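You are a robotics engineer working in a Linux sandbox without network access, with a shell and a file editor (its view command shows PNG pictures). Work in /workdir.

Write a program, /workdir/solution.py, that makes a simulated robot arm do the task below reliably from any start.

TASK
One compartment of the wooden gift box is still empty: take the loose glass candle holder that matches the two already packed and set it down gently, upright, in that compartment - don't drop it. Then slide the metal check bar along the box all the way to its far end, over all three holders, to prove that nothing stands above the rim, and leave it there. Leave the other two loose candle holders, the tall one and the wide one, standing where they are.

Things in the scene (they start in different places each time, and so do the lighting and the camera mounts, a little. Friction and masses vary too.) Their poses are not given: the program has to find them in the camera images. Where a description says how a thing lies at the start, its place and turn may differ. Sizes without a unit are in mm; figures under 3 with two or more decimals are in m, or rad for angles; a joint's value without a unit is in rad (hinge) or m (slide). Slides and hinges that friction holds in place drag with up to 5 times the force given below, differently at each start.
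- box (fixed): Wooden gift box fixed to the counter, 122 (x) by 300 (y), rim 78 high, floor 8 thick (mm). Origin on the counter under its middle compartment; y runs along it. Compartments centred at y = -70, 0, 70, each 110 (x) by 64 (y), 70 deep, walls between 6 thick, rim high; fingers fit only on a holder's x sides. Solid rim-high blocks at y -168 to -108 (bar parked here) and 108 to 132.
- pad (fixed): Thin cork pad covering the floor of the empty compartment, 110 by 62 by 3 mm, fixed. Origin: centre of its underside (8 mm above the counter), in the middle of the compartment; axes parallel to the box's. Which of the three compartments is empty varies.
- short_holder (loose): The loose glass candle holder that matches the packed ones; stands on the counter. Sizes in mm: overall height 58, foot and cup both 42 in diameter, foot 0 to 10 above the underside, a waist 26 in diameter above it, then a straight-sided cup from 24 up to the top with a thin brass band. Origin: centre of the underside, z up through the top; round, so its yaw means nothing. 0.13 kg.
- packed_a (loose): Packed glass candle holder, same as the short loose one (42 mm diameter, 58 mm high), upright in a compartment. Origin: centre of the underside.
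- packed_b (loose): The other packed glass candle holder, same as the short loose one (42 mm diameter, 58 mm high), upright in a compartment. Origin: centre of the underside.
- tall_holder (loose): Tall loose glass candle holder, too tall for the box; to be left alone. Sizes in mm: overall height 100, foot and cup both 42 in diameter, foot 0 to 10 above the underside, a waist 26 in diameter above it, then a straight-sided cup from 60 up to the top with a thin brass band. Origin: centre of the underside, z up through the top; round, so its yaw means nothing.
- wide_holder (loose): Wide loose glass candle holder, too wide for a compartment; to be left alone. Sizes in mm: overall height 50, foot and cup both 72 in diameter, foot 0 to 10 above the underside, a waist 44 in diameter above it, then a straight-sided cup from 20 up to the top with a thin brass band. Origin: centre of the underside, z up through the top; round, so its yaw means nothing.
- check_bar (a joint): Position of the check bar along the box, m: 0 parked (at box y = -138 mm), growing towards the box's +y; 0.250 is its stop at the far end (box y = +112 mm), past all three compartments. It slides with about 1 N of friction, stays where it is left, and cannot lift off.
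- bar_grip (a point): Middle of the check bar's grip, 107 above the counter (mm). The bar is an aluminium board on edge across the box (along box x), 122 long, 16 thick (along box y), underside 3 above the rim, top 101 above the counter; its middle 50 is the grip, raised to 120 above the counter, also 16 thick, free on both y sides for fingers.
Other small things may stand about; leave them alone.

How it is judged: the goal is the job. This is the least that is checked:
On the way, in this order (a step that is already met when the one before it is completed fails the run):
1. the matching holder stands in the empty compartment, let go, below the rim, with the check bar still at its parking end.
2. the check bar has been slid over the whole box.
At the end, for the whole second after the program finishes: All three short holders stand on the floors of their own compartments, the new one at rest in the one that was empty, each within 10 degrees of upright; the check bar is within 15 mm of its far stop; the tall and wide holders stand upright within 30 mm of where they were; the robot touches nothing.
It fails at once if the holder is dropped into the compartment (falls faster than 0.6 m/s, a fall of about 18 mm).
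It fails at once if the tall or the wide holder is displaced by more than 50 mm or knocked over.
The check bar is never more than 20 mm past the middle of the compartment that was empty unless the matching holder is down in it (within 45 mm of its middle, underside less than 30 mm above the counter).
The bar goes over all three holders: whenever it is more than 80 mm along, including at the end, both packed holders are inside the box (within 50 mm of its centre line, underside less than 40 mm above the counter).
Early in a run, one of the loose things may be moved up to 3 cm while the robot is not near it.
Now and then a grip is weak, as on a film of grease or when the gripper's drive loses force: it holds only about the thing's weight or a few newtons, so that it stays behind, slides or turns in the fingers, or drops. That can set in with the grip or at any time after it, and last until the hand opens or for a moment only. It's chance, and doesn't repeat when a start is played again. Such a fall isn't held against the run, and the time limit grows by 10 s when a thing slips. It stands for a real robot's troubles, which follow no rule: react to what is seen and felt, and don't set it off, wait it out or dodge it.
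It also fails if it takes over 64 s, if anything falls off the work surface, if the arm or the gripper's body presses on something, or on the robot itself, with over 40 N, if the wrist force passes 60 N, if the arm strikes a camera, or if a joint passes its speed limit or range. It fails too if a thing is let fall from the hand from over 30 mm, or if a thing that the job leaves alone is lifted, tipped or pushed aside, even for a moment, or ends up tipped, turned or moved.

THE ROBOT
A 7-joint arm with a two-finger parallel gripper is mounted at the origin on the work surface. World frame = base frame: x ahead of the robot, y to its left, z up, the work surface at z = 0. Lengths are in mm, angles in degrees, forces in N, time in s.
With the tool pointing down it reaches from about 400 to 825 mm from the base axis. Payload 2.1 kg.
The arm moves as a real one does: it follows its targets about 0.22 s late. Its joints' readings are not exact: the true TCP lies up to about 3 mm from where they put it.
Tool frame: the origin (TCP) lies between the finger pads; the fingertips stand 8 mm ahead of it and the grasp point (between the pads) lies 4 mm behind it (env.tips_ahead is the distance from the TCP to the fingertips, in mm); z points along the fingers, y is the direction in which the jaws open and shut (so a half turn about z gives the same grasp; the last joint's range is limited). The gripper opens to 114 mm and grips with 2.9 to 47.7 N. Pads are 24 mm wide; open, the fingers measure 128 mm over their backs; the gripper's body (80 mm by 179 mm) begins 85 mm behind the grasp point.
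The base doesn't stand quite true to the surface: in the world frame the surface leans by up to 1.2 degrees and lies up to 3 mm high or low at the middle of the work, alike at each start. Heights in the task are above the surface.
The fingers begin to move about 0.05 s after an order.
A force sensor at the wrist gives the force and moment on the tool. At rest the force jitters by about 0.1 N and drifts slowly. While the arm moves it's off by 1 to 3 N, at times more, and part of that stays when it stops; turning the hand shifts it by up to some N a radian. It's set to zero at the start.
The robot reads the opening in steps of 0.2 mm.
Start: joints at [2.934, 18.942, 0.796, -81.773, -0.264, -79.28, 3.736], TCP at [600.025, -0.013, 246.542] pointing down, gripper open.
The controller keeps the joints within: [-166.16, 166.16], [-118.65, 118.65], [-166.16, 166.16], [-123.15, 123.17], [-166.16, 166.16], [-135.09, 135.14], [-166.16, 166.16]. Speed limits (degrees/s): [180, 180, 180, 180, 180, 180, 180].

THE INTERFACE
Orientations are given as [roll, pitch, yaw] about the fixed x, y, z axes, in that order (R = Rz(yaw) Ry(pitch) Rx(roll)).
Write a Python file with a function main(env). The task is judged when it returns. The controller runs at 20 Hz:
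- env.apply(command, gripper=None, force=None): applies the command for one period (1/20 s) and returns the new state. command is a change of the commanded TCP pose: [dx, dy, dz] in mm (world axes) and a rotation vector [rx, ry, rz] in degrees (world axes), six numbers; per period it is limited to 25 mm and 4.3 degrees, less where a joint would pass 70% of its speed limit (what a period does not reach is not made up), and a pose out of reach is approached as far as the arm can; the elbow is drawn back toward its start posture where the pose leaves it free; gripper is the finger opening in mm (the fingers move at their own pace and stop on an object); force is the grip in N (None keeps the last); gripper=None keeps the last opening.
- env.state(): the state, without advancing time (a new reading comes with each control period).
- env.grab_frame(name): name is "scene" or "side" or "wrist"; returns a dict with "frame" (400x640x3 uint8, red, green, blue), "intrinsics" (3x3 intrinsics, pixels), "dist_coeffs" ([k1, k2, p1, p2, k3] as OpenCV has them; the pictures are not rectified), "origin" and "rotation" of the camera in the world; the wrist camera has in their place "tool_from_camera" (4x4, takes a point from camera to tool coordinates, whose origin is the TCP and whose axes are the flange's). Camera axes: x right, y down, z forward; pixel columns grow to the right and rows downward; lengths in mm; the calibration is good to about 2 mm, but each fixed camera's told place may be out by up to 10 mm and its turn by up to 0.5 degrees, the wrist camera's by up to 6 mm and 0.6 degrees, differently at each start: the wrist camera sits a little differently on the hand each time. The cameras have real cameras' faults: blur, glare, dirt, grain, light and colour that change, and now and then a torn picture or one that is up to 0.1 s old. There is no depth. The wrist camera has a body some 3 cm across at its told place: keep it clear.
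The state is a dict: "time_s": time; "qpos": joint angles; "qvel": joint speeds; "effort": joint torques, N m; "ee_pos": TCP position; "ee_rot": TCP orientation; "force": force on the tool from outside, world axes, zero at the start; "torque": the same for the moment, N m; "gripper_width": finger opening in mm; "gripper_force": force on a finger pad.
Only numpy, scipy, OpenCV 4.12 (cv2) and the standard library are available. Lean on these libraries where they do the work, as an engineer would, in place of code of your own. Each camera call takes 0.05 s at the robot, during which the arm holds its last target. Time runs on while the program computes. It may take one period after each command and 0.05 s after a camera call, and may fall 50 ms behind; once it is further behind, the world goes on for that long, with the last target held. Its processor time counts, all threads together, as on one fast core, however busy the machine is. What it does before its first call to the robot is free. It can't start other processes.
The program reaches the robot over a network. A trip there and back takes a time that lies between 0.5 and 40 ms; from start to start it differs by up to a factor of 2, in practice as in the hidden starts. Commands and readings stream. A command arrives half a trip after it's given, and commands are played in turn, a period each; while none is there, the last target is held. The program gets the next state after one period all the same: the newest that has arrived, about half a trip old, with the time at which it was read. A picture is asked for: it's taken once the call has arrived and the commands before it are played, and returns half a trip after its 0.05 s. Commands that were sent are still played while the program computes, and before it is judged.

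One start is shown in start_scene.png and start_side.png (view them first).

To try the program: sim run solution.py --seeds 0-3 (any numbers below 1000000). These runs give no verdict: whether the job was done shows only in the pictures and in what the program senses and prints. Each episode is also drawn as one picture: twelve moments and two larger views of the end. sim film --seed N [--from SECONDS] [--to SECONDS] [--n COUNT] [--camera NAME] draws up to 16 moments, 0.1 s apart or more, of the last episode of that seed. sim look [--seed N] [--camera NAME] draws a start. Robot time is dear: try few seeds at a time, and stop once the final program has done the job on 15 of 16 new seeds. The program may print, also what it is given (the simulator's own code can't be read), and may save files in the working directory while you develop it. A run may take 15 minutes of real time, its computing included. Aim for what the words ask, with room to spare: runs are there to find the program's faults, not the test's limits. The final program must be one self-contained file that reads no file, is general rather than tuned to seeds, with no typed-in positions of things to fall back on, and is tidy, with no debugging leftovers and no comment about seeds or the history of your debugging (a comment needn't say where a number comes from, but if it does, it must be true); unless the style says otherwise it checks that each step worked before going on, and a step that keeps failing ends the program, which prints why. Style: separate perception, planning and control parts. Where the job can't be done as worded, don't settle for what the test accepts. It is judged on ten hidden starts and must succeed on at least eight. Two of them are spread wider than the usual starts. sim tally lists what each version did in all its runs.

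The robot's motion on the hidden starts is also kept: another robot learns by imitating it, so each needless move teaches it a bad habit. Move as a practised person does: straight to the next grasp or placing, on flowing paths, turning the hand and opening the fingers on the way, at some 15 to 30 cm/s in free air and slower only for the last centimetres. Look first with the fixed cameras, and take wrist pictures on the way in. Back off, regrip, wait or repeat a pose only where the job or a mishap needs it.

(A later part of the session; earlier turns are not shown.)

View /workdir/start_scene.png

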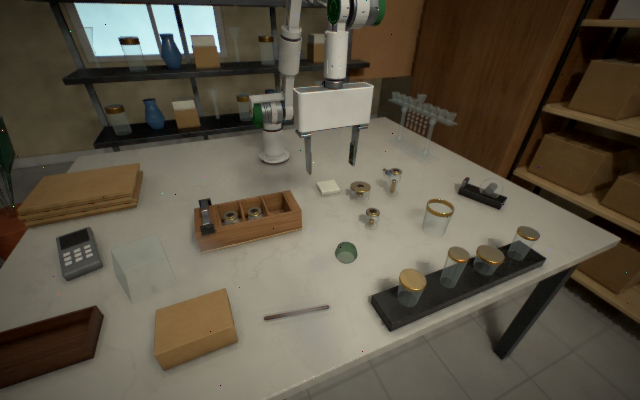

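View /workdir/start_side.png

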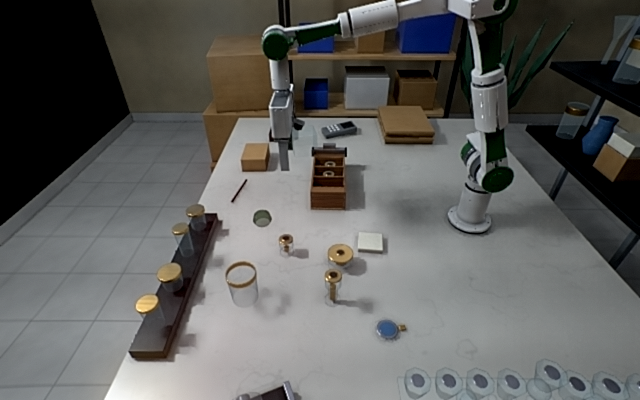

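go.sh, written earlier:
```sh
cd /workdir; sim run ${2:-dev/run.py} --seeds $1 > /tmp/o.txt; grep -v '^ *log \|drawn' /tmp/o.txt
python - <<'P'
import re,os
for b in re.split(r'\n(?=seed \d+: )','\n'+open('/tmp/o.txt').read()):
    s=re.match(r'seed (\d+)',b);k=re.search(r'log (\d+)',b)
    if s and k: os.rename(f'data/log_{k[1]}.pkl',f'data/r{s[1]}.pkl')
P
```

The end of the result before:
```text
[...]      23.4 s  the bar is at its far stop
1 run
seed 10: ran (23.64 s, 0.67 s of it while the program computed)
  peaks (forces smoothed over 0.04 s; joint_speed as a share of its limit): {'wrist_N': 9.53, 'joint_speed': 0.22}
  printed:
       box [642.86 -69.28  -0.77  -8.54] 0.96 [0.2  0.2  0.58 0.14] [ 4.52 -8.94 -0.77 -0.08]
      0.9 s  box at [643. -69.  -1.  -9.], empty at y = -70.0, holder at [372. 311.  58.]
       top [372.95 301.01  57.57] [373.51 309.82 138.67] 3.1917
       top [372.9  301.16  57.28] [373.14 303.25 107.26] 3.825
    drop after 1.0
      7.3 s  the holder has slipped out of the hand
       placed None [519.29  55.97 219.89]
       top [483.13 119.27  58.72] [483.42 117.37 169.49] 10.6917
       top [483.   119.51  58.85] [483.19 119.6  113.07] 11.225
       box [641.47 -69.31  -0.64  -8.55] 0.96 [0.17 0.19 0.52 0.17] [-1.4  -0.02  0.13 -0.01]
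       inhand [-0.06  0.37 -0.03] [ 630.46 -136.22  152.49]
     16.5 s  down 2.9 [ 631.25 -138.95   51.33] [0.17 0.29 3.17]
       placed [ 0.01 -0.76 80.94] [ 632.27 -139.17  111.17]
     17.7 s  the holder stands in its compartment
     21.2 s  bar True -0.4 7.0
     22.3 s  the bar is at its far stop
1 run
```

```bash
cd /workdir; cp dev/run.py dev/topple.py; cat >> dev/topple.py <<'E'
orig=m.Job.carry
def carry(self):
    if hasattr(self,'done'): return orig(self)
    self.done=1;arm=self.arm;self.grip();k=int(abs(self.box[0]))%3
    g=arm.goal;slot=self.packed_top();far=m.transform(m.box_frame(self.box),[0,220,0])
    arm.move(.9,z=150);arm.move(1.2,.5,xy=(g+far)/2,yaw=[20,60,100][k]);arm.arrive()
    arm.move(1.1,lean=-48.,z=125);arm.arrive();arm.open_to(66.);arm.run(.3)
    raise m.Mishap('TEST: let go tilted')
m.Job.carry=carry
E
bash dev/go.sh 16 dev/topple.py | tee /tmp/p.txt; grep -q Traceback /tmp/p.txt || bash dev/go.sh 26-27 dev/topple.py; ls -t pics | head -3
```

```text
seed 16: ran (15.76 s, 2.14 s of it while the program computed)
  peaks (forces smoothed over 0.04 s; joint_speed as a share of its limit): {'wrist_N': 2.17, 'joint_speed': 0.41}
  printed:
       box [605.77 -91.61   0.1   -3.59] 0.98 [0.19 0.18 0.58 0.13] [ 1.26 -2.92  0.1   0.  ]
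      0.9 s  box at [606. -92.   0.  -4.], empty at y = 70.0, holder at [560. 377.  58.]
       top [546.29 359.16  57.86] [558.97 374.46 138.79] 3.25
       top [546.88 360.06  57.77] [547.2  359.95 103.49] 4.0833
      9.2 s  TEST: let go tilted
       placed None [577.44 250.96 127.45]
       lying [(0.6270670890808105, array([749.31, 308.06])), (0.6152268648147583, array([747.31, 340.06]))]
       placed None [583.17 244.35 219.7 ]
       lying []
    Stopped: the short holder is not to be seen anywhere that it could be gripped
1 run
seed 26: ran (14.04 s, 1.21 s of it while the program computed)
  peaks (forces smoothed over 0.04 s; joint_speed as a share of its limit): {'wrist_N': 1.96, 'joint_speed': 0.42}
  printed:
       box [ 644.44 -120.18   -0.17    5.36] 0.89 [0.18 0.2  0.56 0.13] [-2.1  -4.26 -0.17  0.29]
      0.9 s  box at [ 644. -120.   -0.    5.], empty at y = 70.0, holder at [525. 455.  58.]
       top [523.61 452.4   57.79] [524.58 452.8  136.15] 3.575
       top [523.84 452.83  57.79] [526.55 453.33 113.28] 4.1083
      9.2 s  TEST: let go tilted
       placed None [567.93 283.08 127.33]
       lying [(0.8250110745429993, array([545.92, 239.9 ])), (0.6705719828605652, array([763.92, 285.9 ]))]
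     11.7 s  the holder lies on its side; standing it up
       lying [(0.9168221354484558, array([541.92, 241.9 ]))]
       lay [541.92 261.9   21.  ] [523.84 452.83  21.  ] 15.0 35.25605845538911
    Stopped: there is no room to stand the fallen holder up
seed 27: ran (45.44 s, 1.36 s of it while the program computed)
  peaks (forces smoothed over 0.04 s; joint_speed as a share of its limit): {'wrist_N': 16.32, 'joint_speed': 0.58}
  printed:
       box [531.25 -45.92  -0.83  -4.21] 0.95 [0.29 0.23 0.61 0.16] [ 6.37 -7.47 -0.83 -0.68]
      0.9 s  box at [531. -46.  -1.  -4.], empty at y = 70.0, holder at [472. 341.  58.]
       top [489.06 309.2   56.63] [472.15 338.67 139.38] 3.1167
       top [488.56 307.77  56.55] [490.46 306.31  96.32] 4.15
      9.2 s  TEST: let go tilted
       placed None [511.66 244.03 121.39]
       lying [(1.0, array([464.14, 215.1 ]))]
     11.7 s  the holder lies on its side; standing it up
       lying [(0.9992663264274597, array([464.14, 215.1 ]))]
       lay [481.96 224.18  21.  ] [481.96 224.18  21.  ] -90.0 13.000064011723168
     18.7 s  down -5.9 [478.11 226.55  11.14] [-0.08  0.01  2.75]
       lying [(0.9976339936256409, array([470.88, 242.  ]))]
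     26.5 s  down 2.9 [476.32 226.98  40.88] [-0.15 -0.46  3.33]
       top [474.81 229.09  57.49] [477.   225.24 123.36] 31.9417
       top [473.49 231.47  55.6 ] [472.84 231.44 109.81] 32.525
       box [531.71 -44.75   0.27  -3.97] 0.72 [0.51 0.27 0.65 0.26] [0.46 1.17 1.1  0.24]
       inhand [-1.06 -6.17  6.65] [531.97  29.7  148.87]
     37.8 s  down -6.6 [533.46  30.8   42.89] [-0.19  0.68  3.43]
       placed [-3.68  3.45 69.52] [529.1   32.62 103.3 ]
     39.0 s  the holder stands in its compartment
     43.0 s  bar True 2.2 7.6
     44.1 s  the bar is at its far stop
2 run
film_72_27.png
film_72_26.png
film_70_16.png
```

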